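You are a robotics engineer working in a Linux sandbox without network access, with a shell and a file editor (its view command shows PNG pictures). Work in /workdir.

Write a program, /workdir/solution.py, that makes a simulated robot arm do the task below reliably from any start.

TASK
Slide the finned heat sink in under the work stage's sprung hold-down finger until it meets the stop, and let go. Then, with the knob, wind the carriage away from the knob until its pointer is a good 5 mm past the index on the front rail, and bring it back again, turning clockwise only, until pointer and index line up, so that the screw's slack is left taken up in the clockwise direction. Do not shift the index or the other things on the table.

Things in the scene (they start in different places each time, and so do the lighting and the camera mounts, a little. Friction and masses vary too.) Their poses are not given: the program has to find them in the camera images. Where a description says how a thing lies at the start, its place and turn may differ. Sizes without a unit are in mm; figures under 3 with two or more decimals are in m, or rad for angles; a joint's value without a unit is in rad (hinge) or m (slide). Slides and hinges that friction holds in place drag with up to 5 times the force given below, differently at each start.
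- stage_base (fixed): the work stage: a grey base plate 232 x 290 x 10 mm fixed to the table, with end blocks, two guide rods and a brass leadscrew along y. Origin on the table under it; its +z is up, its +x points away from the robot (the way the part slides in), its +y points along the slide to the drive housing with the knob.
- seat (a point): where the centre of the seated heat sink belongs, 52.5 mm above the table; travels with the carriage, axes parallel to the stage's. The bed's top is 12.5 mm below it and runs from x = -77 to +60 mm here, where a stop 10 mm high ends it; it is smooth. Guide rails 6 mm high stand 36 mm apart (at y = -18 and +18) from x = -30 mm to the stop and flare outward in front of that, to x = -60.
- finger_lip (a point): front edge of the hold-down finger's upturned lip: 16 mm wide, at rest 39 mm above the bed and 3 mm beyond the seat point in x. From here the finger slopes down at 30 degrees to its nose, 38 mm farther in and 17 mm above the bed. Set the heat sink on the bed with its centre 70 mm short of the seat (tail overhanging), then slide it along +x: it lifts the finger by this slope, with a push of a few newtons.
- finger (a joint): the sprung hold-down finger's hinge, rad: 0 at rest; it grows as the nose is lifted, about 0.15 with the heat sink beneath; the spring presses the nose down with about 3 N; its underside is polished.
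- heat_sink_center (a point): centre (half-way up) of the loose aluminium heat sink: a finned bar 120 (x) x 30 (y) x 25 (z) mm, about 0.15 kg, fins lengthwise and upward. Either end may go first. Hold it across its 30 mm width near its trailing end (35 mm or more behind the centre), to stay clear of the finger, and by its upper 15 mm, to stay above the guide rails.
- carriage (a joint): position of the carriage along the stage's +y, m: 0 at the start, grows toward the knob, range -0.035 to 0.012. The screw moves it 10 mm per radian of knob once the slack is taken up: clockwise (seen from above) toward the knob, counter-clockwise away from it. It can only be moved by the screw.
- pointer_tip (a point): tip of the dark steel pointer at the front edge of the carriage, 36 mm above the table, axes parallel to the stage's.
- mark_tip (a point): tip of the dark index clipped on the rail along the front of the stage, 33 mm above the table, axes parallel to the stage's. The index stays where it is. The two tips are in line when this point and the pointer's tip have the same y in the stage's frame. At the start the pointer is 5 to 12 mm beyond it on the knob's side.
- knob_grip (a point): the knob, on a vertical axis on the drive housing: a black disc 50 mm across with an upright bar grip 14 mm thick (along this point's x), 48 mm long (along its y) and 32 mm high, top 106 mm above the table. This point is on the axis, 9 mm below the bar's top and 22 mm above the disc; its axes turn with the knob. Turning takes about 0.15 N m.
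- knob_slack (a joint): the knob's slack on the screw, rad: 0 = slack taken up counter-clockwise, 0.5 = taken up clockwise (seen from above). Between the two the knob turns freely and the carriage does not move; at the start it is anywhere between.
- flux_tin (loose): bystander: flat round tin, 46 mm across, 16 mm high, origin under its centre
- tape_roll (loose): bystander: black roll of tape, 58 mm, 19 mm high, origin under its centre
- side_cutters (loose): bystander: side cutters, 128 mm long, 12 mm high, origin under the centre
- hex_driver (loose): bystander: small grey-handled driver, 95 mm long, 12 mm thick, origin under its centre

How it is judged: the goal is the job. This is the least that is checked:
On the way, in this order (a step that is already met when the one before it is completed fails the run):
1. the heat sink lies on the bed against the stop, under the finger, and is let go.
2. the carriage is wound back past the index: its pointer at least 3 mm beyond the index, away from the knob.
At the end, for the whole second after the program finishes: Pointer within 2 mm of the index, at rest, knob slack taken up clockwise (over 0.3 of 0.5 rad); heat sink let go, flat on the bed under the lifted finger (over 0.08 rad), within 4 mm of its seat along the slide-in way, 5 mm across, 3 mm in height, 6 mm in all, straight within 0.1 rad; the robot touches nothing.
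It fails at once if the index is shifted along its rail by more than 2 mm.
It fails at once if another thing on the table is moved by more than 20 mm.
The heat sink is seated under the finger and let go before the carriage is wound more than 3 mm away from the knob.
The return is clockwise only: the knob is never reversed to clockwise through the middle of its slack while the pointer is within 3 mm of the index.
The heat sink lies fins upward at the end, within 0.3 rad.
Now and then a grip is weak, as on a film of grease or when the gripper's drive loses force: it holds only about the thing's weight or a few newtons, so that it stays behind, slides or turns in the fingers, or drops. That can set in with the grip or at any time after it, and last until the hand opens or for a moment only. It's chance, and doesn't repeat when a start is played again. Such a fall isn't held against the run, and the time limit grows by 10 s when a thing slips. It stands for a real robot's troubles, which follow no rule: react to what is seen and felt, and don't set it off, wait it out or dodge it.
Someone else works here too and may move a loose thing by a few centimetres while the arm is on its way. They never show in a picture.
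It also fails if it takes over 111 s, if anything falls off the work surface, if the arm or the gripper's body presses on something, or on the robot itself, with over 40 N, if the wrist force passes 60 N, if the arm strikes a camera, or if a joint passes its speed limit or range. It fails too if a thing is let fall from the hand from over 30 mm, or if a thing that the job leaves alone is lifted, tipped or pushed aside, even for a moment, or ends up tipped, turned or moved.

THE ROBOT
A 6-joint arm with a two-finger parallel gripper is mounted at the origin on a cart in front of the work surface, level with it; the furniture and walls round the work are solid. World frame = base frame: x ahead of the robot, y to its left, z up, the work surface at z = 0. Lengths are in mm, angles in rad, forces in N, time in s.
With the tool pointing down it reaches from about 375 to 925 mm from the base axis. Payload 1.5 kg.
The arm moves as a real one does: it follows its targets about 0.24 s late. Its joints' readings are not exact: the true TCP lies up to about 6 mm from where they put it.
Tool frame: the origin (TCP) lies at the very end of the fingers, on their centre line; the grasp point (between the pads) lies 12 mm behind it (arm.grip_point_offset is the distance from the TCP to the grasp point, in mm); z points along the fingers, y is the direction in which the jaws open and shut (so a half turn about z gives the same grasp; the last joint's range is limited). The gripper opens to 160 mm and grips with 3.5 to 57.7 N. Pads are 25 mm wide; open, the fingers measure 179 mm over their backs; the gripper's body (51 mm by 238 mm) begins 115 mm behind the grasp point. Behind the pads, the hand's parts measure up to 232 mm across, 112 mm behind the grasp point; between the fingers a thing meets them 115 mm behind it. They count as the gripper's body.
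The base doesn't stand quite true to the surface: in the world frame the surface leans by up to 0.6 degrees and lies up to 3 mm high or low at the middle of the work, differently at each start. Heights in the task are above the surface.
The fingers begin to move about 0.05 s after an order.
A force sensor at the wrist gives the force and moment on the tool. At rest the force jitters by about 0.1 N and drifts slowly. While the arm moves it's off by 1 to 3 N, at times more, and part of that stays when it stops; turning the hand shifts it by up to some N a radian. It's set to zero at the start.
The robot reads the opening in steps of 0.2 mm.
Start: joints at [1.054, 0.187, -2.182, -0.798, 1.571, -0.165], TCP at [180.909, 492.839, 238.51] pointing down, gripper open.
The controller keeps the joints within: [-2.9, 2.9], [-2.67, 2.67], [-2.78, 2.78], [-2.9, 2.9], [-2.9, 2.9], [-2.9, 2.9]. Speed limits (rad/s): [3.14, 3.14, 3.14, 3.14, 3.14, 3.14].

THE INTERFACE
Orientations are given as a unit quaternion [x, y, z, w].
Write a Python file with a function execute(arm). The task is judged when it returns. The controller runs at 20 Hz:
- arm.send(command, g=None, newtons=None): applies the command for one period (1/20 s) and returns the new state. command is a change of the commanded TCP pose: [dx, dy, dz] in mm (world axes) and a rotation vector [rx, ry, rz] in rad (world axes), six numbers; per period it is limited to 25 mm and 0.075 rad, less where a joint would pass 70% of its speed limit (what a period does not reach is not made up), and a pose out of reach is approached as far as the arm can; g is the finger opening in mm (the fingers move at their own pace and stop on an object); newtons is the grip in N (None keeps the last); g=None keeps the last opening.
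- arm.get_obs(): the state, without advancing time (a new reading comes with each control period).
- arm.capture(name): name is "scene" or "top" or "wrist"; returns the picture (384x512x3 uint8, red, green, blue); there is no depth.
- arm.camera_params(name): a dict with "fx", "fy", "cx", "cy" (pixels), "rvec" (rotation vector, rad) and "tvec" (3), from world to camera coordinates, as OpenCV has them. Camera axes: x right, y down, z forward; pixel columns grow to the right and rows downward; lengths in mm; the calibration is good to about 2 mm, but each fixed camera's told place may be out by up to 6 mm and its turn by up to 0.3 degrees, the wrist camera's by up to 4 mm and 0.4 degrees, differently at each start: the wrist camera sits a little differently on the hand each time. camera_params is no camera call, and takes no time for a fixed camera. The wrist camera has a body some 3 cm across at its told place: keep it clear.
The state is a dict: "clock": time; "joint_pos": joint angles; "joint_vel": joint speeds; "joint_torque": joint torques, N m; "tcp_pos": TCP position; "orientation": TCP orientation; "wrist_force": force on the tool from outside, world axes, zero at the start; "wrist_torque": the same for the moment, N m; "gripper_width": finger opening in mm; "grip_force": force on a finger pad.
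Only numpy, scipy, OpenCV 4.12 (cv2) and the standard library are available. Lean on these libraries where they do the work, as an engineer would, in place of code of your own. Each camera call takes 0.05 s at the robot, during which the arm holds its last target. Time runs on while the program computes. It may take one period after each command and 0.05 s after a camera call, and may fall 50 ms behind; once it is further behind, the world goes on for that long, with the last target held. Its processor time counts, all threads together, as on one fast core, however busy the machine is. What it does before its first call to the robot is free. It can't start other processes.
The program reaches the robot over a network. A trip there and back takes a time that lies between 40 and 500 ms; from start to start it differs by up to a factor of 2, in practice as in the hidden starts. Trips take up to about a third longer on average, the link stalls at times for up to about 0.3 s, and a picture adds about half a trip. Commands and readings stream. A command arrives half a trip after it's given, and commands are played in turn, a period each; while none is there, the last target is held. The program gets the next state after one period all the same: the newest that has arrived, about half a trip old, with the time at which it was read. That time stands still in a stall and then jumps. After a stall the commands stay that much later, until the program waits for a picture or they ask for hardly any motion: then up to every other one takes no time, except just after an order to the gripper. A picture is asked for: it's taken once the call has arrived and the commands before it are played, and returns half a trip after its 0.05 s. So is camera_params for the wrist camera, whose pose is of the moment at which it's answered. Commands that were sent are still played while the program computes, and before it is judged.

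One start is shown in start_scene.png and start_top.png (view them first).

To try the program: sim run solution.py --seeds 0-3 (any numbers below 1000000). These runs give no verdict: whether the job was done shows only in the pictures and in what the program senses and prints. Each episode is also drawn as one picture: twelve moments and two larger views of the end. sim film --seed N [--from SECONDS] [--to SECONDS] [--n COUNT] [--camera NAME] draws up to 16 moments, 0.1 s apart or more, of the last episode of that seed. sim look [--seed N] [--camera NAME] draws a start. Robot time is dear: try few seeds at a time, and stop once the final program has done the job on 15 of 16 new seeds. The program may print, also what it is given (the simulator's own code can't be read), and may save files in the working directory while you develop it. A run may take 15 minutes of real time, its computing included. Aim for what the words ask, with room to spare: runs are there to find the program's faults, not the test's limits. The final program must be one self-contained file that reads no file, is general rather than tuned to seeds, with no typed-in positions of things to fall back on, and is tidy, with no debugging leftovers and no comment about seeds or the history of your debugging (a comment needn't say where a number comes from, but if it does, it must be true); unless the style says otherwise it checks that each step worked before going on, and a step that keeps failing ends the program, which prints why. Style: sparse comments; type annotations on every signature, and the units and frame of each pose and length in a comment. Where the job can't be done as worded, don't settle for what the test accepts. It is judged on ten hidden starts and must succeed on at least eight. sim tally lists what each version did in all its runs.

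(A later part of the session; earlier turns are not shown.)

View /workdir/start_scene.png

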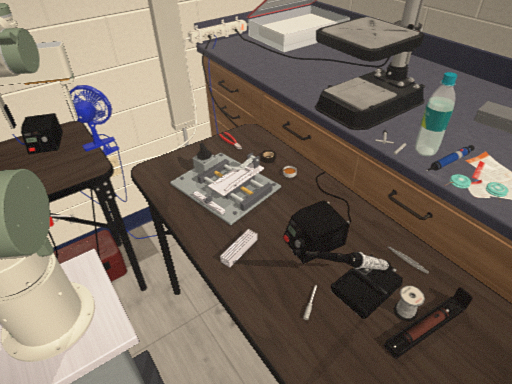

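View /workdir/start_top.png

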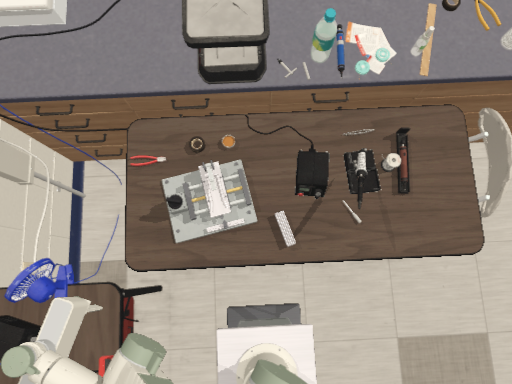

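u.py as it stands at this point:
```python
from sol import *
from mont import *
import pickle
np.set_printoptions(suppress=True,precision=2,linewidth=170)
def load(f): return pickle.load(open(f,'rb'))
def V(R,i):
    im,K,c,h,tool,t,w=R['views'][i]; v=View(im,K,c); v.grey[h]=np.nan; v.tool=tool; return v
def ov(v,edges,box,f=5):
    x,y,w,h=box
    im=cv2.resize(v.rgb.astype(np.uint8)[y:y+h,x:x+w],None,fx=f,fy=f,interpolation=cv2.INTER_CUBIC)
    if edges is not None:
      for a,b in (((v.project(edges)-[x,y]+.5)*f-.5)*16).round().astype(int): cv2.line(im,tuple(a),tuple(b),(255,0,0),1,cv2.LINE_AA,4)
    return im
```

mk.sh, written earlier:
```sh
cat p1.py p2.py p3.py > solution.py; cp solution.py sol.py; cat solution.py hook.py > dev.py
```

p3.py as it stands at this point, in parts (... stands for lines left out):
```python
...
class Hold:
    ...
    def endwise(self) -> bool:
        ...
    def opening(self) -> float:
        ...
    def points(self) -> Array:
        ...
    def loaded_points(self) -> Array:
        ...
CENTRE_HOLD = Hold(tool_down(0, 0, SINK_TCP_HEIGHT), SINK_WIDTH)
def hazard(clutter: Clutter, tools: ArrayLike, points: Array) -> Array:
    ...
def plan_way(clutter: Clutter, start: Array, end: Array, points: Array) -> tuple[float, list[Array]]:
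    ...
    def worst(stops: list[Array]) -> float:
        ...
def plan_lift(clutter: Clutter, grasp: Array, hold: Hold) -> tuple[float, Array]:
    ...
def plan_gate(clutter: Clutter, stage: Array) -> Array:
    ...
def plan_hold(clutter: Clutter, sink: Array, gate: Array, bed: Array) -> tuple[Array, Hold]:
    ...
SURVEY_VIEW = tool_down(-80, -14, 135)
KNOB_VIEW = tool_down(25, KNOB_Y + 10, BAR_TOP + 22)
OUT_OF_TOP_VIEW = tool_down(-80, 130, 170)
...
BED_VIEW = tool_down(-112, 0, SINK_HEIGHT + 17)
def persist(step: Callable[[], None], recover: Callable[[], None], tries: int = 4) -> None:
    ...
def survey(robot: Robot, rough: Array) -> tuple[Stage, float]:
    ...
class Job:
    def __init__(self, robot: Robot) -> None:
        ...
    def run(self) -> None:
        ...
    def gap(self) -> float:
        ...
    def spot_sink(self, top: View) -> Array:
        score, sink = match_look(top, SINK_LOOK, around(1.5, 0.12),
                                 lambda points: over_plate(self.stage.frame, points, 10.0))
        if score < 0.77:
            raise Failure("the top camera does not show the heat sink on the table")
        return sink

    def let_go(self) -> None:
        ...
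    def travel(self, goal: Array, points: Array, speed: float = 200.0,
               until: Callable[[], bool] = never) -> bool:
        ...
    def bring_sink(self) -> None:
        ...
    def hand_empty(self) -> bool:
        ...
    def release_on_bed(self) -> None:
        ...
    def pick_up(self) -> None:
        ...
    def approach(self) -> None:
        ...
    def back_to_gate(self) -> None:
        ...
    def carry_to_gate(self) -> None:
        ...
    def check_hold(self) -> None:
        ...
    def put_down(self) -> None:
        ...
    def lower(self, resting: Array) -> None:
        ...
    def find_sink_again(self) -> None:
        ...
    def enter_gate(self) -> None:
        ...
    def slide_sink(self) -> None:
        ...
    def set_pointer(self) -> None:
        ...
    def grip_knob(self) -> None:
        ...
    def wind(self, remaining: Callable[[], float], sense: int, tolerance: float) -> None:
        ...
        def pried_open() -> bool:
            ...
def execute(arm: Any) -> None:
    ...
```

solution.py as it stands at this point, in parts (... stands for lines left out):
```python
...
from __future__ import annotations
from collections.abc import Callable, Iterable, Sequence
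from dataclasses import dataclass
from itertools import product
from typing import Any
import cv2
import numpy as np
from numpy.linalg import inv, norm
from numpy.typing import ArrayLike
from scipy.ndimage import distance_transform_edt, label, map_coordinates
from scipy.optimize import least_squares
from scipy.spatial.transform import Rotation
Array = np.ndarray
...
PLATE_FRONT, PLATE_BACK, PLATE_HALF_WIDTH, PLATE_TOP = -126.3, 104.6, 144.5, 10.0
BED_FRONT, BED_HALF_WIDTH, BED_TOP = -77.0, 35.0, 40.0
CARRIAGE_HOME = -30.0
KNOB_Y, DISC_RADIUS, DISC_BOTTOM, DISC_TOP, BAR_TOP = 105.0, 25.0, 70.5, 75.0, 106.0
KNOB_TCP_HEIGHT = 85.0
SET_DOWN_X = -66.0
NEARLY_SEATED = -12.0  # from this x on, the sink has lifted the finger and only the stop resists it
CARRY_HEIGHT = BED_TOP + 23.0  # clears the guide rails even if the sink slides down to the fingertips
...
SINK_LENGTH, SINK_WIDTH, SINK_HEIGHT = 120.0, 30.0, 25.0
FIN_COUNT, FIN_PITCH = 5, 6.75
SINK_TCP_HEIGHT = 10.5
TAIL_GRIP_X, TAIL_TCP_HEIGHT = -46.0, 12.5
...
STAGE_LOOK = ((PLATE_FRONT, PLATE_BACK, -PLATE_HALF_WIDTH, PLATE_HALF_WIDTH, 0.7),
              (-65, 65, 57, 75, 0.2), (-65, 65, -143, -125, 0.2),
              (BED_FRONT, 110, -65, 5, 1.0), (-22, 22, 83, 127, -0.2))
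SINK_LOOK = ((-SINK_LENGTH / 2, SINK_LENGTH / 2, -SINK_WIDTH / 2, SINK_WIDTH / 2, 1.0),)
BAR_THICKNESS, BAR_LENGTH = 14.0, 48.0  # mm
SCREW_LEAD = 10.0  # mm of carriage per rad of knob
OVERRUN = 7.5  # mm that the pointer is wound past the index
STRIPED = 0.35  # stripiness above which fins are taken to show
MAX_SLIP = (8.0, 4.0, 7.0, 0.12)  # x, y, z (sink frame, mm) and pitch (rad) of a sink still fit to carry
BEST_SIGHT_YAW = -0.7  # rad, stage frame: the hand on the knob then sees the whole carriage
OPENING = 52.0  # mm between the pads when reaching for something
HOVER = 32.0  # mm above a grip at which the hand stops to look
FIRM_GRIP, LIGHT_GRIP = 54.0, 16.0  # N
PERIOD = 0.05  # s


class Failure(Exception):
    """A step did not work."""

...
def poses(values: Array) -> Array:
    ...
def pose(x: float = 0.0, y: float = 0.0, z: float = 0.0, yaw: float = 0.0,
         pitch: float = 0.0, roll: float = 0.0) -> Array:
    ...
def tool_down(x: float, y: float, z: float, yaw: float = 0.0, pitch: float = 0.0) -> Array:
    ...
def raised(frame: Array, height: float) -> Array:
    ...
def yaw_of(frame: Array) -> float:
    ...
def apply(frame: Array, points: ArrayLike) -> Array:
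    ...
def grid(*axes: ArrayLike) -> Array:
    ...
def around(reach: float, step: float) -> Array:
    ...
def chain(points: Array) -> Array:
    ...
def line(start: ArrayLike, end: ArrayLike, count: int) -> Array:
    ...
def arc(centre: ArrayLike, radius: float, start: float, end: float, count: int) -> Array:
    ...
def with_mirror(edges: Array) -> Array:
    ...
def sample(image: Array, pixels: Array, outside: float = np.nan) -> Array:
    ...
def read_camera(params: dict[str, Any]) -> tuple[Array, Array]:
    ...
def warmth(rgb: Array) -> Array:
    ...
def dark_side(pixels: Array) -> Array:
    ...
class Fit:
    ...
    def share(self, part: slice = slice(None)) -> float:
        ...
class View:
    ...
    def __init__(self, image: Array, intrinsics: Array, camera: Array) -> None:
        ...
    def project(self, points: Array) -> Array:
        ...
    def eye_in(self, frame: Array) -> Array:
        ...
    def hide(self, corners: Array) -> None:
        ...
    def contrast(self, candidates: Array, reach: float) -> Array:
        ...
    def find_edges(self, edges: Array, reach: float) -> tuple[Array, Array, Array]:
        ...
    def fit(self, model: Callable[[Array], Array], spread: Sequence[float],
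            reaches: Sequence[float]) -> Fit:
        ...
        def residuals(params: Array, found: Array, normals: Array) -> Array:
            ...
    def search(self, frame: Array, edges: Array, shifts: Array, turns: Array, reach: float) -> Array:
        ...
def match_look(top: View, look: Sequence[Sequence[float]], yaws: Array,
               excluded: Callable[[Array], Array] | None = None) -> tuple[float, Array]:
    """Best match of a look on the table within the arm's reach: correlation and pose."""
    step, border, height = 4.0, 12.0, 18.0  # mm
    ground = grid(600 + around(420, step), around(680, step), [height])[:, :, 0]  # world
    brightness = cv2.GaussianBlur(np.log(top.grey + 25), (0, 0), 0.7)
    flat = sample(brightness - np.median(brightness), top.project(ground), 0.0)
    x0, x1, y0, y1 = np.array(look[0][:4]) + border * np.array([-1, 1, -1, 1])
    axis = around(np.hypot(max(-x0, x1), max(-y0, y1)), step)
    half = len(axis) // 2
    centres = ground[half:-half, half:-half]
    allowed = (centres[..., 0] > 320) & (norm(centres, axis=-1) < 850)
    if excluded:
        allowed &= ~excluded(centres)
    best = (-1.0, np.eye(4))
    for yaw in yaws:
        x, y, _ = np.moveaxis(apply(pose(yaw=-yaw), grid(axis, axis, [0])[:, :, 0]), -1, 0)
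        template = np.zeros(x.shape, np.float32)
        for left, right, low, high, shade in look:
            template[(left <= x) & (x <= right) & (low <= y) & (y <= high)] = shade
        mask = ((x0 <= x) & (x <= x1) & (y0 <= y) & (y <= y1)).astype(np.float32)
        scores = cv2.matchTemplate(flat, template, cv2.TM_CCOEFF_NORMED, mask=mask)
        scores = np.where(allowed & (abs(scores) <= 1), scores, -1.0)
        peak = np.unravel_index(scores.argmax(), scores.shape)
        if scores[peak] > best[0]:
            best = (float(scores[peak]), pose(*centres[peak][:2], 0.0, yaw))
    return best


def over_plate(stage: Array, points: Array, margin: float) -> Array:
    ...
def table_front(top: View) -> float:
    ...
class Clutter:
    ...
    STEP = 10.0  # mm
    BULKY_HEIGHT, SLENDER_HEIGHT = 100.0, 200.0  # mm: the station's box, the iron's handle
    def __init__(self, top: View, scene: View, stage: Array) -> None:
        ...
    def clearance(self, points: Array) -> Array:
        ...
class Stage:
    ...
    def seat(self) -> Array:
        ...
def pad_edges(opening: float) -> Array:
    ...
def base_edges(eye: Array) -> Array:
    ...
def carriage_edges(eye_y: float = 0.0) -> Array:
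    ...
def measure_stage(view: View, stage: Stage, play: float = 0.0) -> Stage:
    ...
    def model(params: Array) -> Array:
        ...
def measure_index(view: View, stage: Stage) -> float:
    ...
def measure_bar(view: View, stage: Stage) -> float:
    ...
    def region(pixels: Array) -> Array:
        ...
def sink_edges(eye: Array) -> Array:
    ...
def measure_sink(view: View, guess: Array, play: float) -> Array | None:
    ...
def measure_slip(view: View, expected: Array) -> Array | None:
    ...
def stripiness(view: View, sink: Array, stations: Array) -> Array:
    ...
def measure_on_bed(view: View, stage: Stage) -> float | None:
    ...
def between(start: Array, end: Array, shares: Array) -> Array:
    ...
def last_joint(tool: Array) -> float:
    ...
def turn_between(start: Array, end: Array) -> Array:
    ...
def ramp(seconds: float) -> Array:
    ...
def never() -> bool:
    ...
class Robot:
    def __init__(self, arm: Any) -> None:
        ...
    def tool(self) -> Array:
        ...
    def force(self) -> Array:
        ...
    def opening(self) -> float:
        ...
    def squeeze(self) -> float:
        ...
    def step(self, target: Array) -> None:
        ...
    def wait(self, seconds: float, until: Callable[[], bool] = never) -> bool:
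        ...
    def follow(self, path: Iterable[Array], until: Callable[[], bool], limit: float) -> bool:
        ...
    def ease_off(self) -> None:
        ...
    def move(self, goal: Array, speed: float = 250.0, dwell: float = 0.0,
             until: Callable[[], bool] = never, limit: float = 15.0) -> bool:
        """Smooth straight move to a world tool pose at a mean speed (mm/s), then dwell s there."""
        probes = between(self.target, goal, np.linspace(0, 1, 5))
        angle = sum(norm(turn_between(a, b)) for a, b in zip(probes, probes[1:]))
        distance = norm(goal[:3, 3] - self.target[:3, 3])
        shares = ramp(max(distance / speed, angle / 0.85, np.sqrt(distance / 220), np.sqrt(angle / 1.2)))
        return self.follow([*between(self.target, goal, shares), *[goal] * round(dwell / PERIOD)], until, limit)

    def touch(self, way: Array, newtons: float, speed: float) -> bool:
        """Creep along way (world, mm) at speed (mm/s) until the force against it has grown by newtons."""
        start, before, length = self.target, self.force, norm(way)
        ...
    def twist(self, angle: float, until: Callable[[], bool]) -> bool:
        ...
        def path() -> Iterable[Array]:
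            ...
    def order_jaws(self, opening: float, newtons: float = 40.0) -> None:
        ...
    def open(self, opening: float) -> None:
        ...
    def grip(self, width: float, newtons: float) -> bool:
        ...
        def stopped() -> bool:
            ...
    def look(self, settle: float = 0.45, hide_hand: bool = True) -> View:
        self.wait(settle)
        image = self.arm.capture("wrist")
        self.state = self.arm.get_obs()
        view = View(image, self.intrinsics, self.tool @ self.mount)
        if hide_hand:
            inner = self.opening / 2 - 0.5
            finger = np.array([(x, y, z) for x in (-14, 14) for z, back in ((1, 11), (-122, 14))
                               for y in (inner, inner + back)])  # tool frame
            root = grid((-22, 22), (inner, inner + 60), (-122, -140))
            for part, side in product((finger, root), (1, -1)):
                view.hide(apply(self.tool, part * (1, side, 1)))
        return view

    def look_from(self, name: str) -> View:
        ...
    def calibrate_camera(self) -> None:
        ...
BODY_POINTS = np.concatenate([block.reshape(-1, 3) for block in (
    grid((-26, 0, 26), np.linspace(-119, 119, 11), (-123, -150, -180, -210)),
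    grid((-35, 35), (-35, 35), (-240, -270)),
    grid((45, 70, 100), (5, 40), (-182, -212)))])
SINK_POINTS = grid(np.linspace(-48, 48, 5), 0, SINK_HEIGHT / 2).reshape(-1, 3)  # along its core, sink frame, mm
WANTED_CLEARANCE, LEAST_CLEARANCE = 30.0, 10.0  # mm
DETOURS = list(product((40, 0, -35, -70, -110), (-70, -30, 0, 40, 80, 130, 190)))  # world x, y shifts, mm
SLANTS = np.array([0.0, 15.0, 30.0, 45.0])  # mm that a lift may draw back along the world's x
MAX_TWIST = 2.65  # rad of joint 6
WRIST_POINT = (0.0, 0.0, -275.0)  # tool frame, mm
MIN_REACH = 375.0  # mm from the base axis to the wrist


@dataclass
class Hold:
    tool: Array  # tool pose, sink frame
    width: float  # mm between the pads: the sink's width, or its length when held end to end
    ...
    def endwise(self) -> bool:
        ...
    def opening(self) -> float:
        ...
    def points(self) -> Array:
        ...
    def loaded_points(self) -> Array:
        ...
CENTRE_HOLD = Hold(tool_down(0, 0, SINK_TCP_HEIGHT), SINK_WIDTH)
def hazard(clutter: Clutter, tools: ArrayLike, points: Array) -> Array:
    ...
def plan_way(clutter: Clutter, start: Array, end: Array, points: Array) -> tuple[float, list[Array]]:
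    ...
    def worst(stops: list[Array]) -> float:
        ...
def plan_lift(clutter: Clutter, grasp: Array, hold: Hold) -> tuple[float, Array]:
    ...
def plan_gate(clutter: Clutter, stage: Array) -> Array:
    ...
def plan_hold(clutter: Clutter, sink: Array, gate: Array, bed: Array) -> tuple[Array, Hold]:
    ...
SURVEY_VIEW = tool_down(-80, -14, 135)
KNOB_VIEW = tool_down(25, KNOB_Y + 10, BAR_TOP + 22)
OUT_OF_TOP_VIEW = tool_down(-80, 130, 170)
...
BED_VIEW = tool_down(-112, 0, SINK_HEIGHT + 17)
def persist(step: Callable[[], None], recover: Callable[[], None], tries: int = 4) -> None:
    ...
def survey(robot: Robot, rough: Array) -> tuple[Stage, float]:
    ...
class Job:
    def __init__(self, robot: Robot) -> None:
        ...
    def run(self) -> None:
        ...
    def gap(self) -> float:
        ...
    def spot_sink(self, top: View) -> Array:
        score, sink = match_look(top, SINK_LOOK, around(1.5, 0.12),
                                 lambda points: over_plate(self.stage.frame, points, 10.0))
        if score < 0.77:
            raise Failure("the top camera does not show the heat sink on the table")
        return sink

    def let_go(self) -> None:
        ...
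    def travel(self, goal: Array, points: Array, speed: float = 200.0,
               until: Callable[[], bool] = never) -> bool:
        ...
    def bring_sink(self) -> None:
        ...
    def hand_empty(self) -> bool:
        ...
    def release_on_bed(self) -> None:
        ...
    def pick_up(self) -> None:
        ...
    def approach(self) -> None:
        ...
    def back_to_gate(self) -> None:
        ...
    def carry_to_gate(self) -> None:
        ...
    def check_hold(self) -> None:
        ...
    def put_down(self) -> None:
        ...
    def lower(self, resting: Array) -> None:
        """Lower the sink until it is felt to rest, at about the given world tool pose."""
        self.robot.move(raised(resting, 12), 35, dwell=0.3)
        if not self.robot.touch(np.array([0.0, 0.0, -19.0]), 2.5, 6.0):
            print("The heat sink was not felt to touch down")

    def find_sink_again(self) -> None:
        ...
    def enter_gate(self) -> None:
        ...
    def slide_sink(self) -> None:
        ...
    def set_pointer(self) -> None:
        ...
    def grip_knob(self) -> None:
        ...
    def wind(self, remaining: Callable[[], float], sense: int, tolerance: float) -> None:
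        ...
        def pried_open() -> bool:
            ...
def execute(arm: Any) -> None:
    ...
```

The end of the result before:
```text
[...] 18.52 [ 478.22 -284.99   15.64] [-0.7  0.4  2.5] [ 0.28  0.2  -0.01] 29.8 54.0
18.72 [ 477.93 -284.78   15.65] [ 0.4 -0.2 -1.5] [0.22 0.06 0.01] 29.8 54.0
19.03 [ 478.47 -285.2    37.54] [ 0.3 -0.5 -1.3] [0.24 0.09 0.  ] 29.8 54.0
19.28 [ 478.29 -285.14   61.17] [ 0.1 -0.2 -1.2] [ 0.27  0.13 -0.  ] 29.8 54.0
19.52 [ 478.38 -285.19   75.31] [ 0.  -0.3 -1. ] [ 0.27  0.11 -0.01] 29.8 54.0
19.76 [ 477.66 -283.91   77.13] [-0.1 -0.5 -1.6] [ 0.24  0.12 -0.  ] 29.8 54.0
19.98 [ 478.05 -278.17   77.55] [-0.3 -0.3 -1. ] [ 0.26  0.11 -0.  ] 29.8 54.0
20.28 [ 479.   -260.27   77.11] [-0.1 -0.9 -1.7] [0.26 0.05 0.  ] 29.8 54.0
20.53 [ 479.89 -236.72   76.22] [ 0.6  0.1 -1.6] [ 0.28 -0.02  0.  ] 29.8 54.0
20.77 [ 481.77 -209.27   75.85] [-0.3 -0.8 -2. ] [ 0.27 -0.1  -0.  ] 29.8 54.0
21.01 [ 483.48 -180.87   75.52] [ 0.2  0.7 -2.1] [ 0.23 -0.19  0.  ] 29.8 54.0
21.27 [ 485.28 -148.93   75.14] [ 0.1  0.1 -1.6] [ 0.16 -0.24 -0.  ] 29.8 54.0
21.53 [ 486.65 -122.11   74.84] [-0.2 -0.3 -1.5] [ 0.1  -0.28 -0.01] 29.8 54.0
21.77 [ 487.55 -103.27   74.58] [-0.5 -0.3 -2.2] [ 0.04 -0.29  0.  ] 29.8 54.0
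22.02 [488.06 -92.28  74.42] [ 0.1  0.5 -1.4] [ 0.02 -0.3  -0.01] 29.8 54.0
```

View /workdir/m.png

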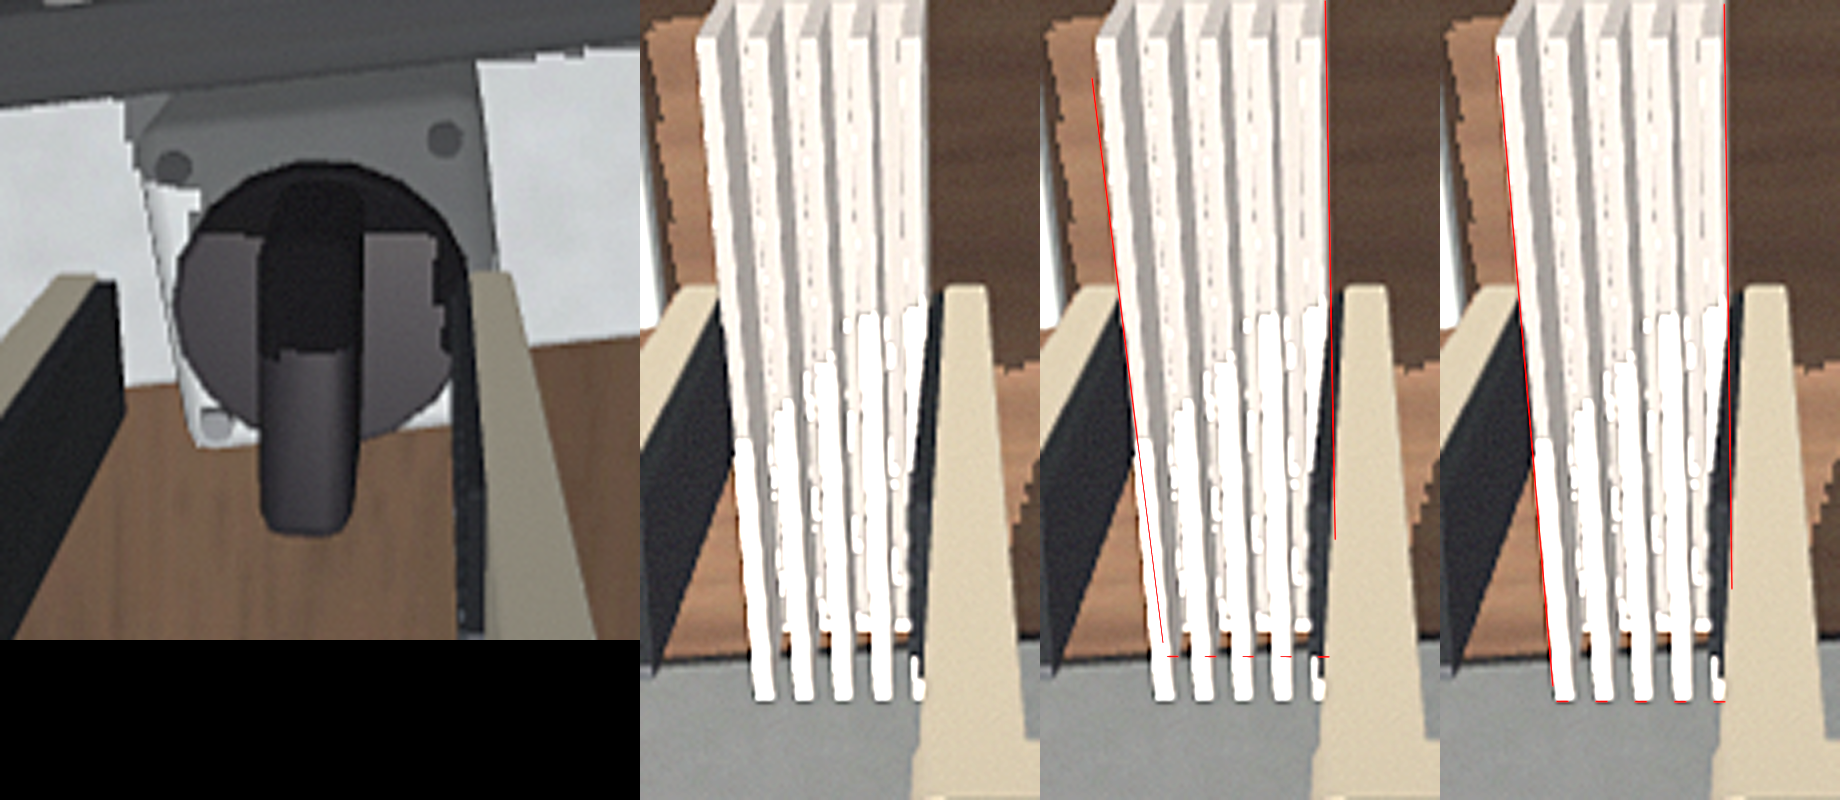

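```bash
cd /workdir && cat > t15.py <<'E'
from u import *
import glob
def eul(s): return Rotation.from_matrix(Rotation.from_quat(s['orientation']).as_matrix()@pose(roll=np.pi)[:3,:3]).as_euler('ZYX')
for f in sorted(glob.glob('d/r*.pk')):
    L=load(f)['log']; print(f,np.abs([s['joint_vel'] for s in L]).max(0),'end tilt mrad',1000*eul(L[-1])[1:])
for f,a,b in (('d/r1753.pk',9,16),('d/r5335.pk',6,13),('d/r5335.pk',17,23)):
    print(f)
    for s in [s for s in load(f)['log'] if a<s['clock']<b][::5]: print('%.1f'%s['clock'],s['tcp_pos'].round(),eul(s),s['joint_pos'],s['joint_vel'])
E
python3 t15.py
```

```text
d/r1278.pk [0.81 0.5  0.79 0.52 0.05 1.41] end tilt mrad [-10.62  -3.07]
d/r1753.pk [0.76 0.78 0.75 2.07 0.28 1.53] end tilt mrad [177.12  -7.47]
d/r1890.pk [0.86 0.67 0.6  1.31 0.43 1.51] end tilt mrad [-5.46 -1.03]
d/r2576.pk [0.88 0.41 0.45 0.94 0.37 1.47] end tilt mrad [-0.95  9.28]
d/r3359.pk [0.9  0.59 0.94 1.65 0.22 1.47] end tilt mrad [-10.55   1.93]
d/r4600.pk [0.76 0.51 0.56 1.01 0.19 1.48] end tilt mrad [4.47 1.98]
d/r4777.pk [0.73 0.66 0.81 1.67 0.19 1.42] end tilt mrad [-2.04 -4.54]
d/r5177.pk [0.76 0.58 0.79 1.19 0.2  1.42] end tilt mrad [ 2.2  -2.66]
d/r5335.pk [0.75 0.45 1.26 2.04 0.42 1.42] end tilt mrad [21.6   5.68]
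d/r5615.pk [0.8  0.42 0.79 0.5  0.08 1.44] end tilt mrad [-10.16   4.74]
d/r6738.pk [0.85 0.43 0.77 0.49 0.06 1.47] end tilt mrad [ -6.47 -12.33]
d/r682.pk [0.85 0.87 1.03 1.84 0.35 1.54] end tilt mrad [-4.29  5.46]
d/r7156.pk [0.82 0.48 0.79 0.69 0.08 1.47] end tilt mrad [-4.38 -3.36]
d/r8535.pk [0.73 0.41 0.82 0.51 0.03 1.28] end tilt mrad [ 0.88 -0.07]
d/r8816.pk [0.74 0.34 0.91 1.47 0.47 1.41] end tilt mrad [-7.93 -9.76]
d/r8852.pk [0.73 0.41 0.87 0.52 0.07 1.38] end tilt mrad [-0.47  3.88]
d/r9437.pk [0.83 0.47 1.16 1.62 0.4  1.49] end tilt mrad [2.02 6.45]
d/r9924.pk [0.74 0.38 0.91 0.53 0.14 1.37] end tilt mrad [ 3.11 -2.07]
d/r1753.pk
9.2 [ 475. -290.   45.] [-1.2 -0.3  0. ] [-0.62  0.95 -2.36 -1.99  1.41  0.55] [-0.  0.  0.  0. -0.  0.]
9.4 [ 475. -290.   45.] [-1.2 -0.3  0. ] [-0.62  0.95 -2.36 -1.99  1.41  0.56] [-0.  0. -0. -0. -0.  0.]
9.7 [ 475. -290.   47.] [-1.2 -0.3 -0. ] [-0.62  0.94 -2.36 -1.98  1.41  0.56] [-0.   -0.14 -0.04  0.13 -0.   -0.  ]
9.9 [ 475. -290.   65.] [-1.2 -0.3  0. ] [-0.62  0.88 -2.37 -1.94  1.41  0.56] [ 0.   -0.3  -0.05  0.2  -0.    0.  ]
10.2 [ 474. -285.   76.] [-1.17 -0.3  -0.  ] [-0.62  0.85 -2.39 -1.92  1.42  0.53] [ 0.06  0.01 -0.13 -0.16  0.08 -0.28]
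10.4 [ 475. -265.   77.] [-1.05 -0.3  -0.  ] [-0.6   0.86 -2.43 -1.99  1.44  0.44] [ 0.14  0.1  -0.25 -0.44  0.17 -0.63]
10.6 [ 476. -217.   77.] [-0.79 -0.3  -0.  ] [-0.55  0.89 -2.51 -2.12  1.5   0.23] [ 0.22  0.17 -0.31 -0.55  0.27 -0.92]
10.9 [ 477. -153.   77.] [-0.44 -0.3  -0.01] [-0.49  0.94 -2.59 -2.26  1.58 -0.04] [ 0.23  0.13 -0.21 -0.35  0.26 -0.86]
11.2 [ 478. -110.   77.] [-0.21 -0.31 -0.01] [-0.44  0.96 -2.62 -2.32  1.63 -0.22] [ 0.15  0.05 -0.1  -0.13  0.16 -0.52]
11.4 [478. -92.  77.] [-0.11 -0.31 -0.01] [-0.42  0.97 -2.64 -2.33  1.65 -0.29] [ 0.04 -0.01 -0.02  0.02  0.03 -0.13]
11.7 [477. -88.  73.] [-0.09 -0.24 -0.01] [-0.4   0.88 -2.61 -2.14  1.64 -0.3 ] [ 0.11 -0.71  0.31  1.48 -0.16  0.05]
11.9 [482. -88.  71.] [-0.09 -0.1  -0.  ] [-0.37  0.71 -2.51 -1.75  1.59 -0.28] [ 0.14 -0.69  0.63  2.04 -0.22  0.12]
12.2 [490. -89.  72.] [-0.09  0.1  -0.01] [-0.34  0.59 -2.32 -1.24  1.54 -0.25] [ 0.08 -0.21  0.5   1.18 -0.12  0.08]
12.4 [488. -89.  73.] [-0.08  0.17 -0.01] [-0.33  0.57 -2.26 -1.09  1.52 -0.25] [ 0.   -0.03  0.09  0.22 -0.05 -0.13]
12.7 [488. -94.  74.] [-0.01  0.18 -0.01] [-0.33  0.56 -2.24 -1.07  1.51 -0.32] [-0.04 -0.    0.01 -0.   -0.08 -0.48]
12.9 [ 488. -112.   76.] [ 0.17  0.18 -0.01] [-0.35  0.57 -2.24 -1.09  1.48 -0.51] [-0.08  0.04 -0.02 -0.15 -0.14 -0.92]
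13.2 [ 487. -136.   76.] [ 0.43  0.18 -0.  ] [-0.37  0.58 -2.26 -1.15  1.44 -0.79] [-0.12  0.07 -0.07 -0.28 -0.14 -1.17]
13.4 [ 486. -160.   76.] [ 0.68  0.17 -0.  ] [-0.4   0.6  -2.27 -1.23  1.41 -1.08] [-0.16  0.11 -0.1  -0.42 -0.11 -1.4 ]
13.6 [ 485. -186.   76.] [ 0.95  0.17 -0.  ] [-0.44  0.63 -2.3  -1.32  1.4  -1.39] [-0.2   0.14 -0.1  -0.5  -0.04 -1.52]
13.9 [ 482. -223.   77.] [ 1.34  0.18 -0.  ] [-0.51  0.67 -2.32 -1.48  1.4  -1.85] [-0.23  0.15 -0.07 -0.46  0.07 -1.45]
14.2 [ 481. -247.   77.] [1.59 0.18 0.  ] [-0.56  0.71 -2.33 -1.57  1.42 -2.16] [-0.22  0.12 -0.03 -0.33  0.11 -1.24]
14.4 [ 479. -268.   77.] [1.8  0.18 0.  ] [-0.61  0.73 -2.34 -1.63  1.45 -2.42] [-0.16  0.07  0.   -0.18  0.11 -0.88]
14.7 [ 478. -281.   77.] [1.94 0.18 0.  ] [-0.64  0.74 -2.34 -1.66  1.47 -2.59] [-0.07  0.03  0.   -0.06  0.05 -0.36]
14.9 [ 478. -285.   78.] [1.98 0.18 0.  ] [-0.65  0.75 -2.33 -1.67  1.48 -2.64] [-0.01  0.05  0.01 -0.08  0.01 -0.07]
15.2 [ 478. -286.   62.] [1.99 0.18 0.  ] [-0.65  0.8  -2.33 -1.71  1.48 -2.64] [-0.01  0.29  0.03 -0.22  0.   -0.01]
d/r5335.pk
6.0 [485. 174. 127.] [ 0.18 -0.   -0.  ] [ 0.18  0.46 -2.33 -1.23  1.57 -0.  ] [-0.29  0.1  -0.08 -0.15  0.   -0.27]
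6.2 [495. 137. 117.] [ 0.18 -0.01  0.  ] [ 0.1   0.49 -2.35 -1.28  1.57 -0.08] [-0.48  0.19 -0.05 -0.23  0.01 -0.47]
6.5 [508.  75.  99.] [ 0.18 -0.    0.  ] [-0.02  0.55 -2.35 -1.33  1.57 -0.2 ] [-0.45  0.21  0.02 -0.15  0.01 -0.43]
6.8 [516.  36.  88.] [ 0.18 -0.    0.  ] [-0.1   0.59 -2.34 -1.36  1.58 -0.28] [-0.08  0.12  0.01 -0.14  0.01 -0.11]
7.0 [517.  32.  76.] [ 0.18 -0.    0.01] [-0.11  0.63 -2.34 -1.4   1.58 -0.29] [-0.01  0.1   0.   -0.1   0.   -0.02]
7.3 [515.  29.  71.] [0.18 0.04 0.01] [-0.11  0.62 -2.32 -1.33  1.57 -0.29] [ 0.05 -0.13  0.37  0.93 -0.11  0.06]
7.5 [518.  29.  69.] [0.18 0.22 0.01] [-0.08  0.6  -2.13 -0.95  1.52 -0.26] [ 0.12  0.02  1.02  1.94 -0.21  0.17]
7.8 [521.  30.  71.] [0.18 0.45 0.01] [-0.06  0.64 -1.88 -0.51  1.48 -0.22] [ 0.08  0.25  0.89  1.4  -0.14  0.14]
8.0 [518.  30.  74.] [0.18 0.55 0.01] [-0.05  0.67 -1.76 -0.31  1.46 -0.2 ] [-0.    0.05  0.18  0.32 -0.01  0.07]
8.3 [515.  28.  76.] [0.14 0.58 0.01] [-0.06  0.68 -1.74 -0.28  1.47 -0.17] [-0.1   0.    0.02  0.07  0.11  0.19]
8.5 [513.  20.  77.] [0.02 0.58 0.01] [-0.1   0.67 -1.74 -0.27  1.51 -0.1 ] [-0.2  -0.04 -0.07  0.    0.22  0.35]
8.8 [506.   9.  77.] [-0.16  0.58  0.01] [-0.16  0.66 -1.77 -0.28  1.58  0.  ] [-0.29 -0.08 -0.16 -0.1   0.32  0.49]
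9.0 [498.  -7.  77.] [-0.43  0.58  0.  ] [-0.25  0.63 -1.83 -0.32  1.67  0.15] [-0.37 -0.12 -0.31 -0.26  0.39  0.62]
9.3 [489. -24.  77.] [-0.7   0.57  0.  ] [-0.34  0.6  -1.92 -0.41  1.77  0.31] [-0.42 -0.14 -0.44 -0.45  0.42  0.71]
9.6 [478. -45.  77.] [-1.05  0.57  0.  ] [-0.46  0.56 -2.06 -0.56  1.88  0.52] [-0.44 -0.13 -0.57 -0.7   0.41  0.81]
9.8 [468. -64.  77.] [-1.37  0.57  0.  ] [-0.56  0.54 -2.21 -0.76  1.97  0.72] [-0.41 -0.04 -0.63 -0.93  0.35  0.87]
10.0 [459. -84.  77.] [-1.67  0.57  0.01] [-0.66  0.55 -2.36 -1.02  2.05  0.94] [-0.35  0.12 -0.61 -1.14  0.26  0.89]
10.3 [ 450. -101.   77.] [-1.95  0.57  0.01] [-0.73  0.61 -2.51 -1.33  2.11  1.16] [-0.26  0.34 -0.5  -1.26  0.16  0.83]
10.5 [ 443. -114.   77.] [-2.16  0.57  0.01] [-0.79  0.7  -2.61 -1.63  2.13  1.35] [-0.17  0.45 -0.35 -1.15  0.07  0.67]
10.8 [ 437. -123.   77.] [-2.32  0.57  0.01] [-0.82  0.81 -2.68 -1.89  2.14  1.49] [-0.09  0.37 -0.19 -0.8   0.02  0.44]
11.0 [ 435. -127.   77.] [-2.39  0.58  0.01] [-0.83  0.87 -2.71 -2.02  2.15  1.56] [-0.03  0.16 -0.07 -0.33  0.    0.18]
11.3 [ 433. -128.   78.] [-2.42  0.58  0.  ] [-0.84  0.89 -2.72 -2.04  2.15  1.58] [-0.08 -0.08  0.02  0.19 -0.   -0.07]
11.5 [ 432. -154.   77.] [-2.42  0.58 -0.  ] [-0.88  0.83 -2.67 -1.91  2.15  1.53] [-0.24 -0.33  0.29  0.76 -0.   -0.27]
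11.8 [ 433. -192.   78.] [-2.42  0.58  0.  ] [-0.94  0.76 -2.6  -1.74  2.15  1.47] [-0.14 -0.16  0.19  0.43 -0.   -0.16]
12.0 [ 432. -202.   78.] [-2.42  0.58  0.  ] [-0.96  0.74 -2.58 -1.69  2.15  1.45] [-0.02  0.07  0.04 -0.03  0.02 -0.03]
12.3 [ 432. -203.   59.] [-2.42  0.58 -0.  ] [-0.96  0.81 -2.57 -1.74  2.15  1.44] [-0.    0.35  0.04 -0.27 -0.   -0.  ]
d/r5335.pk
17.1 [ 440. -216.   15.] [-2.47  0.58  0.  ] [-0.96  1.01 -2.51 -1.9   2.15  1.49] [ 0.  0.  0. -0.  0.  0.]
17.3 [ 440. -216.   15.] [-2.46  0.58  0.  ] [-0.96  1.01 -2.51 -1.9   2.15  1.49] [ 0.   -0.01  0.    0.01 -0.   -0.  ]
17.5 [ 440. -216.   25.] [-2.47  0.58 -0.  ] [-0.96  0.96 -2.52 -1.87  2.15  1.49] [-0.   -0.33 -0.08  0.24  0.01 -0.  ]
17.8 [ 440. -217.   54.] [-2.46  0.58  0.  ] [-0.96  0.85 -2.54 -1.78  2.15  1.49] [-0.   -0.43 -0.06  0.36  0.    0.  ]
18.1 [ 441. -217.   74.] [-2.46  0.58  0.  ] [-0.96  0.77 -2.55 -1.71  2.15  1.49] [ 0.   -0.15 -0.01  0.15 -0.   -0.  ]
18.3 [ 440. -215.   77.] [-2.47  0.58 -0.  ] [-0.96  0.76 -2.55 -1.7   2.15  1.49] [ 0.03  0.01 -0.05 -0.05 -0.01  0.04]
18.5 [ 441. -196.   78.] [-2.46  0.58  0.  ] [-0.93  0.78 -2.59 -1.79  2.15  1.53] [ 0.2   0.23 -0.27 -0.63  0.01  0.24]
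18.8 [ 441. -156.   76.] [-2.46  0.58 -0.  ] [-0.87  0.86 -2.67 -1.97  2.15  1.6 ] [ 0.2   0.28 -0.22 -0.61  0.    0.23]
19.0 [ 440. -140.   77.] [-2.46  0.58 -0.  ] [-0.85  0.9  -2.69 -2.05  2.15  1.63] [ 0.04  0.06 -0.05 -0.16 -0.    0.06]
19.3 [ 440. -134.   77.] [-2.44  0.58 -0.  ] [-0.84  0.88 -2.69 -2.02  2.15  1.61] [ 0.04 -0.19  0.07  0.38  0.   -0.22]
19.5 [ 442. -130.   77.] [-2.37  0.58 -0.  ] [-0.83  0.82 -2.67 -1.9   2.15  1.53] [ 0.08 -0.36  0.17  0.79 -0.01 -0.46]
19.8 [ 448. -118.   76.] [-2.18  0.58 -0.  ] [-0.79  0.7  -2.59 -1.61  2.14  1.36] [ 0.17 -0.43  0.36  1.18 -0.08 -0.73]
20.1 [ 454. -103.   75.] [-1.95  0.58 -0.  ] [-0.73  0.61 -2.48 -1.3   2.11  1.16] [ 0.26 -0.3   0.5   1.24 -0.17 -0.86]
20.3 [462. -86.  75.] [-1.69  0.58 -0.  ] [-0.66  0.56 -2.35 -1.01  2.06  0.94] [ 0.35 -0.11  0.59  1.13 -0.27 -0.9 ]
20.5 [470. -67.  75.] [-1.38  0.58  0.  ] [-0.56  0.55 -2.2  -0.75  1.98  0.72] [ 0.41  0.02  0.61  0.92 -0.35 -0.87]
20.8 [479. -47.  75.] [-1.07  0.58  0.  ] [-0.47  0.57 -2.06 -0.57  1.89  0.53] [ 0.43  0.12  0.56  0.69 -0.4  -0.81]
21.1 [488. -25.  75.] [-0.72  0.58  0.01] [-0.35  0.6  -1.92 -0.41  1.78  0.32] [ 0.42  0.13  0.43  0.44 -0.41 -0.72]
21.3 [496.  -7.  75.] [-0.43  0.58  0.01] [-0.25  0.63 -1.84 -0.33  1.68  0.15] [ 0.37  0.11  0.29  0.25 -0.38 -0.62]
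21.6 [503.   9.  75.] [-0.17  0.58  0.01] [-0.16  0.66 -1.78 -0.28  1.59  0.01] [ 0.3   0.07  0.16  0.1  -0.32 -0.5 ]
21.8 [508.  21.  75.] [0.01 0.58 0.01] [-0.1   0.67 -1.75 -0.27  1.52 -0.09] [ 0.21  0.04  0.07  0.02 -0.23 -0.36]
22.0 [513.  27.  75.] [0.13 0.58 0.01] [-0.06  0.68 -1.74 -0.27  1.48 -0.16] [ 0.11  0.02  0.06 -0.   -0.14 -0.19]
22.3 [516.  29.  77.] [0.17 0.58 0.01] [-0.05  0.68 -1.73 -0.27  1.46 -0.19] [ 0.03  0.01  0.02 -0.   -0.04 -0.06]
```

```bash
cd /workdir && cp solution.py v21.py && cat > t16.py <<'E'
from u import *
import glob
X=[]
for f in sorted(glob.glob('d/r*.pk')):
    L=load(f)['log']
    for a,b in zip(L,L[4:]):
        dt=b['clock']-a['clock']
        if dt<.1: continue
        w=[s['tcp_pos']+Rotation.from_quat(s['orientation']).apply(WRIST_POINT) for s in (a,b)]; r=[norm(x[:2]) for x in w]
        X.append((r[0]/2+r[1]/2,(r[1]-r[0])/dt,abs(b['joint_pos']-a['joint_pos'])[1:5].max()/dt))
X=np.array(X); X=X[X[:,2]>.9]
for lo in range(350,650,40):
    k=X[(X[:,0]>lo)&(X[:,0]<lo+40)]
    if len(k): print(lo,len(k),np.percentile(abs(k[:,1])/k[:,2],[0,10,50,100]))
E
python3 t16.py
python3 - <<'E'
def sub(f,a,b):
    s=open(f).read(); assert s.count(a)==1,(f,a); open(f,'w').write(s.replace(a,b))
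sub('p2.py','''        probes = between(self.target, goal, np.linspace(0, 1, 5))
        angle = sum(norm(turn_between(a, b)) for a, b in zip(probes, probes[1:]))
        distance = norm(goal[:3, 3] - self.target[:3, 3])
        shares = ramp(max(distance / speed, angle / 0.85, np.sqrt(distance / 220), np.sqrt(angle / 1.2)))
''','''        probes = between(self.target, goal, np.linspace(0, 1, 5))
        angle = sum(norm(turn_between(a, b)) for a, b in zip(probes, probes[1:]))
        distance = norm(goal[:3, 3] - self.target[:3, 3])
        # The joints run fastest when the wrist moves in or out, the more so the nearer it is to the base.
        reaches = norm((probes @ (*WRIST_POINT, 1))[:, :2], axis=1)
        stretch = 4 * abs(np.diff(np.log(reaches - 150))).max()
        shares = ramp(max(distance / speed, angle / 0.85, stretch / 0.33,
                          np.sqrt(distance / 220), np.sqrt(angle / 1.2)))
''')
sub('p2.py','''        self.state = self.arm.get_obs()
        view = View(''','''        self.state = self.arm.get_obs()
        astray = norm((self.tool - self.target)[:3, 3]) > 2.5 or norm(turn_between(self.tool, self.target)) > 0.015
        if astray and self.squeeze < 1:
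            self.target = self.tool  # the controller drops motion that it cannot play in time
        view = View(''')
W='WRIST_POINT = (0.0, 0.0, -275.0)  # tool frame, mm\n'
for f in ('p2.py','p3.py'):
    s=open(f).read(); open(f,'w').write(s.replace(W,''))
sub('p1.py','FIRM_GRIP, LIGHT',W+'FIRM_GRIP, LIGHT')
sub('p3.py','''        self.robot.move(raised(resting, 12), 35, dwell=0.3)
        if not self.robot.touch(np.array([0.0, 0.0, -19.0]), 2.5, 6.0):
''','''        if self.robot.move(raised(resting, 18), 35, dwell=0.3, until=self.hand_empty):
            print("The heat sink slipped out of the hand")
        elif not self.robot.touch(np.array([0.0, 0.0, -25.0]), 2.5, 6.0):
''')
sub('p1.py','''        allowed &= ~excluded(centres)
''','''        allowed &= ~excluded(centres)
        flat[excluded(ground)] = 0.0
''')
sub('p3.py','points, 10.0))','points, 4.0))')
E
sh mk.sh; awk 'length>120' solution.py
cat > t17.py <<'E'
from u import *
import glob,v21
for f in sorted(glob.glob('d/r*.pk')):
    R=load(f); top=V(R,0); s,st=match_look(top,STAGE_LOOK,around(.6,.06))
    a,A=v21.match_look(top,SINK_LOOK,around(1.5,.12),lambda p:over_plate(st,p,10)); b,B=match_look(top,SINK_LOOK,around(1.5,.12),lambda p:over_plate(st,p,4))
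    c,C=match_look(top,SINK_LOOK,around(1.5,.12),lambda p:over_plate(st,p,4)|(norm(p[...,:2]-B[:2,3],axis=-1)<75))
    o=[]
    for gap in (0,5,12):
        im=top.rgb.copy(); col=sample(top.rgb,top.project(apply(B,grid(around(40,10),around(8,4),20)[:,:,0])),0.).mean((0,1)); wood=np.median(im[200:250,250:400].reshape(-1,3),0)
        box=lambda F,m:cv2.convexHull((16*top.project(apply(F,grid((-60-m,60+m),(-15-m,15+m),(0,25)).reshape(-1,3)))).astype(np.int32))
        cv2.fillConvexPoly(im,box(B,10),wood.tolist(),8,4); K=st@pose(-91,-144.5-15-gap); cv2.fillConvexPoly(im,box(K,-1),col.tolist(),8,4)
        v=View(im,top.intrinsics,top.camera); x,X=v21.match_look(v,SINK_LOOK,around(1.5,.12),lambda p:over_plate(st,p,10)); y,Y=match_look(v,SINK_LOOK,around(1.5,.12),lambda p:over_plate(st,p,4)); o+=[x,y,norm((Y-K)[:2,3])]
    print(f,'%.2f %.2f next %.2f'%(a,b,c),norm((A-B)[:2,3]),np.array(o))
E
python3 t17.py
```

```text
390 18 [  0.43  58.19  88.13 149.02]
430 35 [ 90.47  98.34 109.03 202.63]
470 58 [ 46.65  54.58 108.07 224.61]
510 37 [ 81.07  81.32 154.05 220.03]
550 16 [ 78.    79.87 137.9  220.87]
590 8 [137.62 139.05 148.79 182.67]
630 5 [130.02 142.35 161.2  162.46]
undefined set() unused {'ArrayLike', 'execute', 'Any', 'Sequence', 'Iterable', 'Callable', 'Array', 'annotations'}
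d/r1278.pk 0.89 0.89 next 0.65 0.0 [0.76 0.85 3.56 0.78 0.86 1.92 0.89 0.89 0.85]
d/r1753.pk 0.88 0.88 next 0.68 0.0 [0.79 0.87 1.54 0.8  0.91 2.01 0.91 0.91 1.29]
d/r1890.pk 0.89 0.89 next 0.67 0.0 [0.73 0.85 2.95 0.73 0.84 2.14 0.86 0.86 1.56]
d/r2576.pk 0.90 0.90 next 0.72 0.0 [0.76 0.85 2.95 0.76 0.85 2.14 0.86 0.88 1.56]
d/r3359.pk 0.91 0.91 next 0.69 0.0 [0.74 0.86 5.41 0.84 0.89 3.04 0.89 0.88 1.12]
d/r4600.pk 0.92 0.92 next 0.70 0.0 [0.78 0.84 1.62 0.86 0.86 1.92 0.94 0.92 0.43]
d/r4777.pk 0.89 0.89 next 0.70 0.0 [0.75 0.86 2.85 0.83 0.87 2.24 0.9  0.89 2.15]
d/r5177.pk 0.90 0.90 next 0.65 0.0 [0.77 0.87 1.12 0.84 0.93 1.12 0.92 0.91 1.12]
d/r5335.pk 0.90 0.90 next 0.69 0.0 [0.73 0.85 4.11 0.75 0.85 2.14 0.86 0.87 3.  ]
d/r5615.pk 0.86 0.86 next 0.66 0.0 [0.72 0.81 1.12 0.79 0.85 1.12 0.89 0.87 1.12]
d/r6738.pk 0.80 0.80 next 0.70 0.0 [0.77 0.86 2.28 0.85 0.86 1.44 0.87 0.86 2.06]
d/r682.pk 0.91 0.91 next 0.71 0.0 [0.74 0.84 2.28 0.82 0.85 1.44 0.85 0.85 2.06]
d/r7156.pk 0.89 0.89 next 0.70 0.0 [0.7  0.86 2.85 0.73 0.87 2.59 0.89 0.91 2.15]
d/r8535.pk 0.88 0.88 next 0.71 0.0 [0.75 0.82 3.56 0.76 0.84 1.92 0.87 0.87 0.85]
d/r8816.pk 0.89 0.89 next 0.66 0.0 [0.76 0.85 1.12 0.83 0.9  1.12 0.93 0.91 1.12]
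d/r8852.pk 0.91 0.91 next 0.71 0.0 [0.77 0.86 1.54 0.8  0.92 2.01 0.91 0.92 1.29]
d/r9437.pk 0.87 0.87 next 0.69 0.0 [0.69 0.74 3.96 0.69 0.75 1.86 0.78 0.78 0.5 ]
d/r9924.pk 0.89 0.89 next 0.64 0.0 [0.73 0.89 3.19 0.8  0.9  1.91 0.9  0.91 3.  ]
```

```bash
cd /workdir && sed -i 's/score < 0.77/score < 0.74/' p3.py && sh mk.sh && { head -9 tk.py; sed -n 1,11p tp2.py; cat <<'E'
import v21
h_,l1,l2,a_,z0,d_=r.x
def ik(T):
    W=T[:,:3,3]-T[:,:3,2]*h_; rr=np.sqrt(norm(W[:,:2],axis=1)**2-d_**2); q1=np.arctan2(W[:,1],W[:,0])-np.arctan2(d_,rr)
    zr=T[:,0,2]*np.cos(q1)+T[:,1,2]*np.sin(q1); c=np.arctan2(-T[:,2,2],zr)
    x,z=rr-a_*np.sin(c),W[:,2]-z0-a_*np.cos(c); e=np.arccos((x*x+z*z-l1*l1-l2*l2)/(2*l1*l2))
    q2=np.arctan2(x,z)-np.arctan2(l2*np.sin(e),l1+l2*np.cos(e)); return np.c_[q1,q2,-e,c-q2-e]
T=np.tile(np.eye(4),(len(P),1,1)); T[:,:3,:3]=Rm; T[:,:3,3]=P; print('ik err',abs(ik(T)-q[:,:4]).max(0))
def run(M,W):
    o=M.Robot.__new__(M.Robot); o.target=W[0][0]; path=[o.target]
    def fol(p,*a): path.extend(p); o.target=p[-1]
    o.follow=fol
    for w,s in W[1:]: o.move(w,s)
    Q=ik(np.array(path)); return abs(np.diff(Q,axis=0)).max()*20,Q[:,2].min(),len(path)/20
for k in range(96):
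    b=np.array(base[k%24],float)+rng.uniform(-1,1,3)*[25,25,.6]; sk=pose(b[0],b[1],0,b[2])
    if T1.query(apply(sk,SK))[0].min()<5 or over_plate(st,apply(sk,SK),8).any(): continue
    try: fr,h=plan_hold(cl,sk,gate,bed)
    except Failure: continue
    g=fr@h.tool; up=plan_lift(cl,g,h)[1]; seat=st@pose(0,-30,40)
    W=[(st@SURVEY_VIEW,0),(raised(gate@CENTRE_HOLD.tool,15),250)]
    cs=hazard(cl,between(W[-1][0],raised(g,32),np.linspace(0,1,40)),h.points)
    if not cs.max()<max(cs[0],cs[-1])+5: W+=[(gate@h.tool,250)]+[(w,200) for w in plan_way(cl,gate@h.tool,raised(g,63),h.points)[1]]
    W+=[(raised(g,32),250),(g,28),(up,80)]+[(w,150) for w in plan_way(cl,up,gate@h.tool,h.loaded_points)[1]]+[(raised(bed@h.tool,23),150),(seat@BED_VIEW,250),(raised(seat@BED_VIEW,42),250),(st@KNOB_VIEW,250),(st@SURVEY_VIEW,250)]
    import sol
    out.append(run(v21,W)+run(sol,W))
o=np.array(out); print(f,len(o),'old clip',(o[:,0]>2.2).mean(),o[:,0].max(),'new',np.percentile(o[:,3],[50,90,100]),'q3',o[:,4].min(),'dt',(o[:,5]-o[:,2]).mean(),(o[:,5]-o[:,2]).max())
E
} > tp3.py; for i in 0 1 2 3 4 5; do OMP_NUM_THREADS=1 python3 tp3.py $i > o$i.txt 2>&1 & done; wait; cat o0.txt; tail -qn1 o[1-5].txt
```

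```text
undefined set() unused {'Iterable', 'Callable', 'ArrayLike', 'Array', 'annotations', 'Any', 'Sequence', 'execute'}
Traceback (most recent call last):
  File "/workdir/tp3.py", line 22, in <module>
    h_,l1,l2,a_,z0,d_=r.x
                      ^
NameError: name 'r' is not defined. Did you mean: 'R'?
NameError: name 'r' is not defined. Did you mean: 'R'?
NameError: name 'r' is not defined. Did you mean: 'R'?
NameError: name 'r' is not defined. Did you mean: 'R'?
NameError: name 'r' is not defined. Did you mean: 'R'?
NameError: name 'r' is not defined. Did you mean: 'R'?
```

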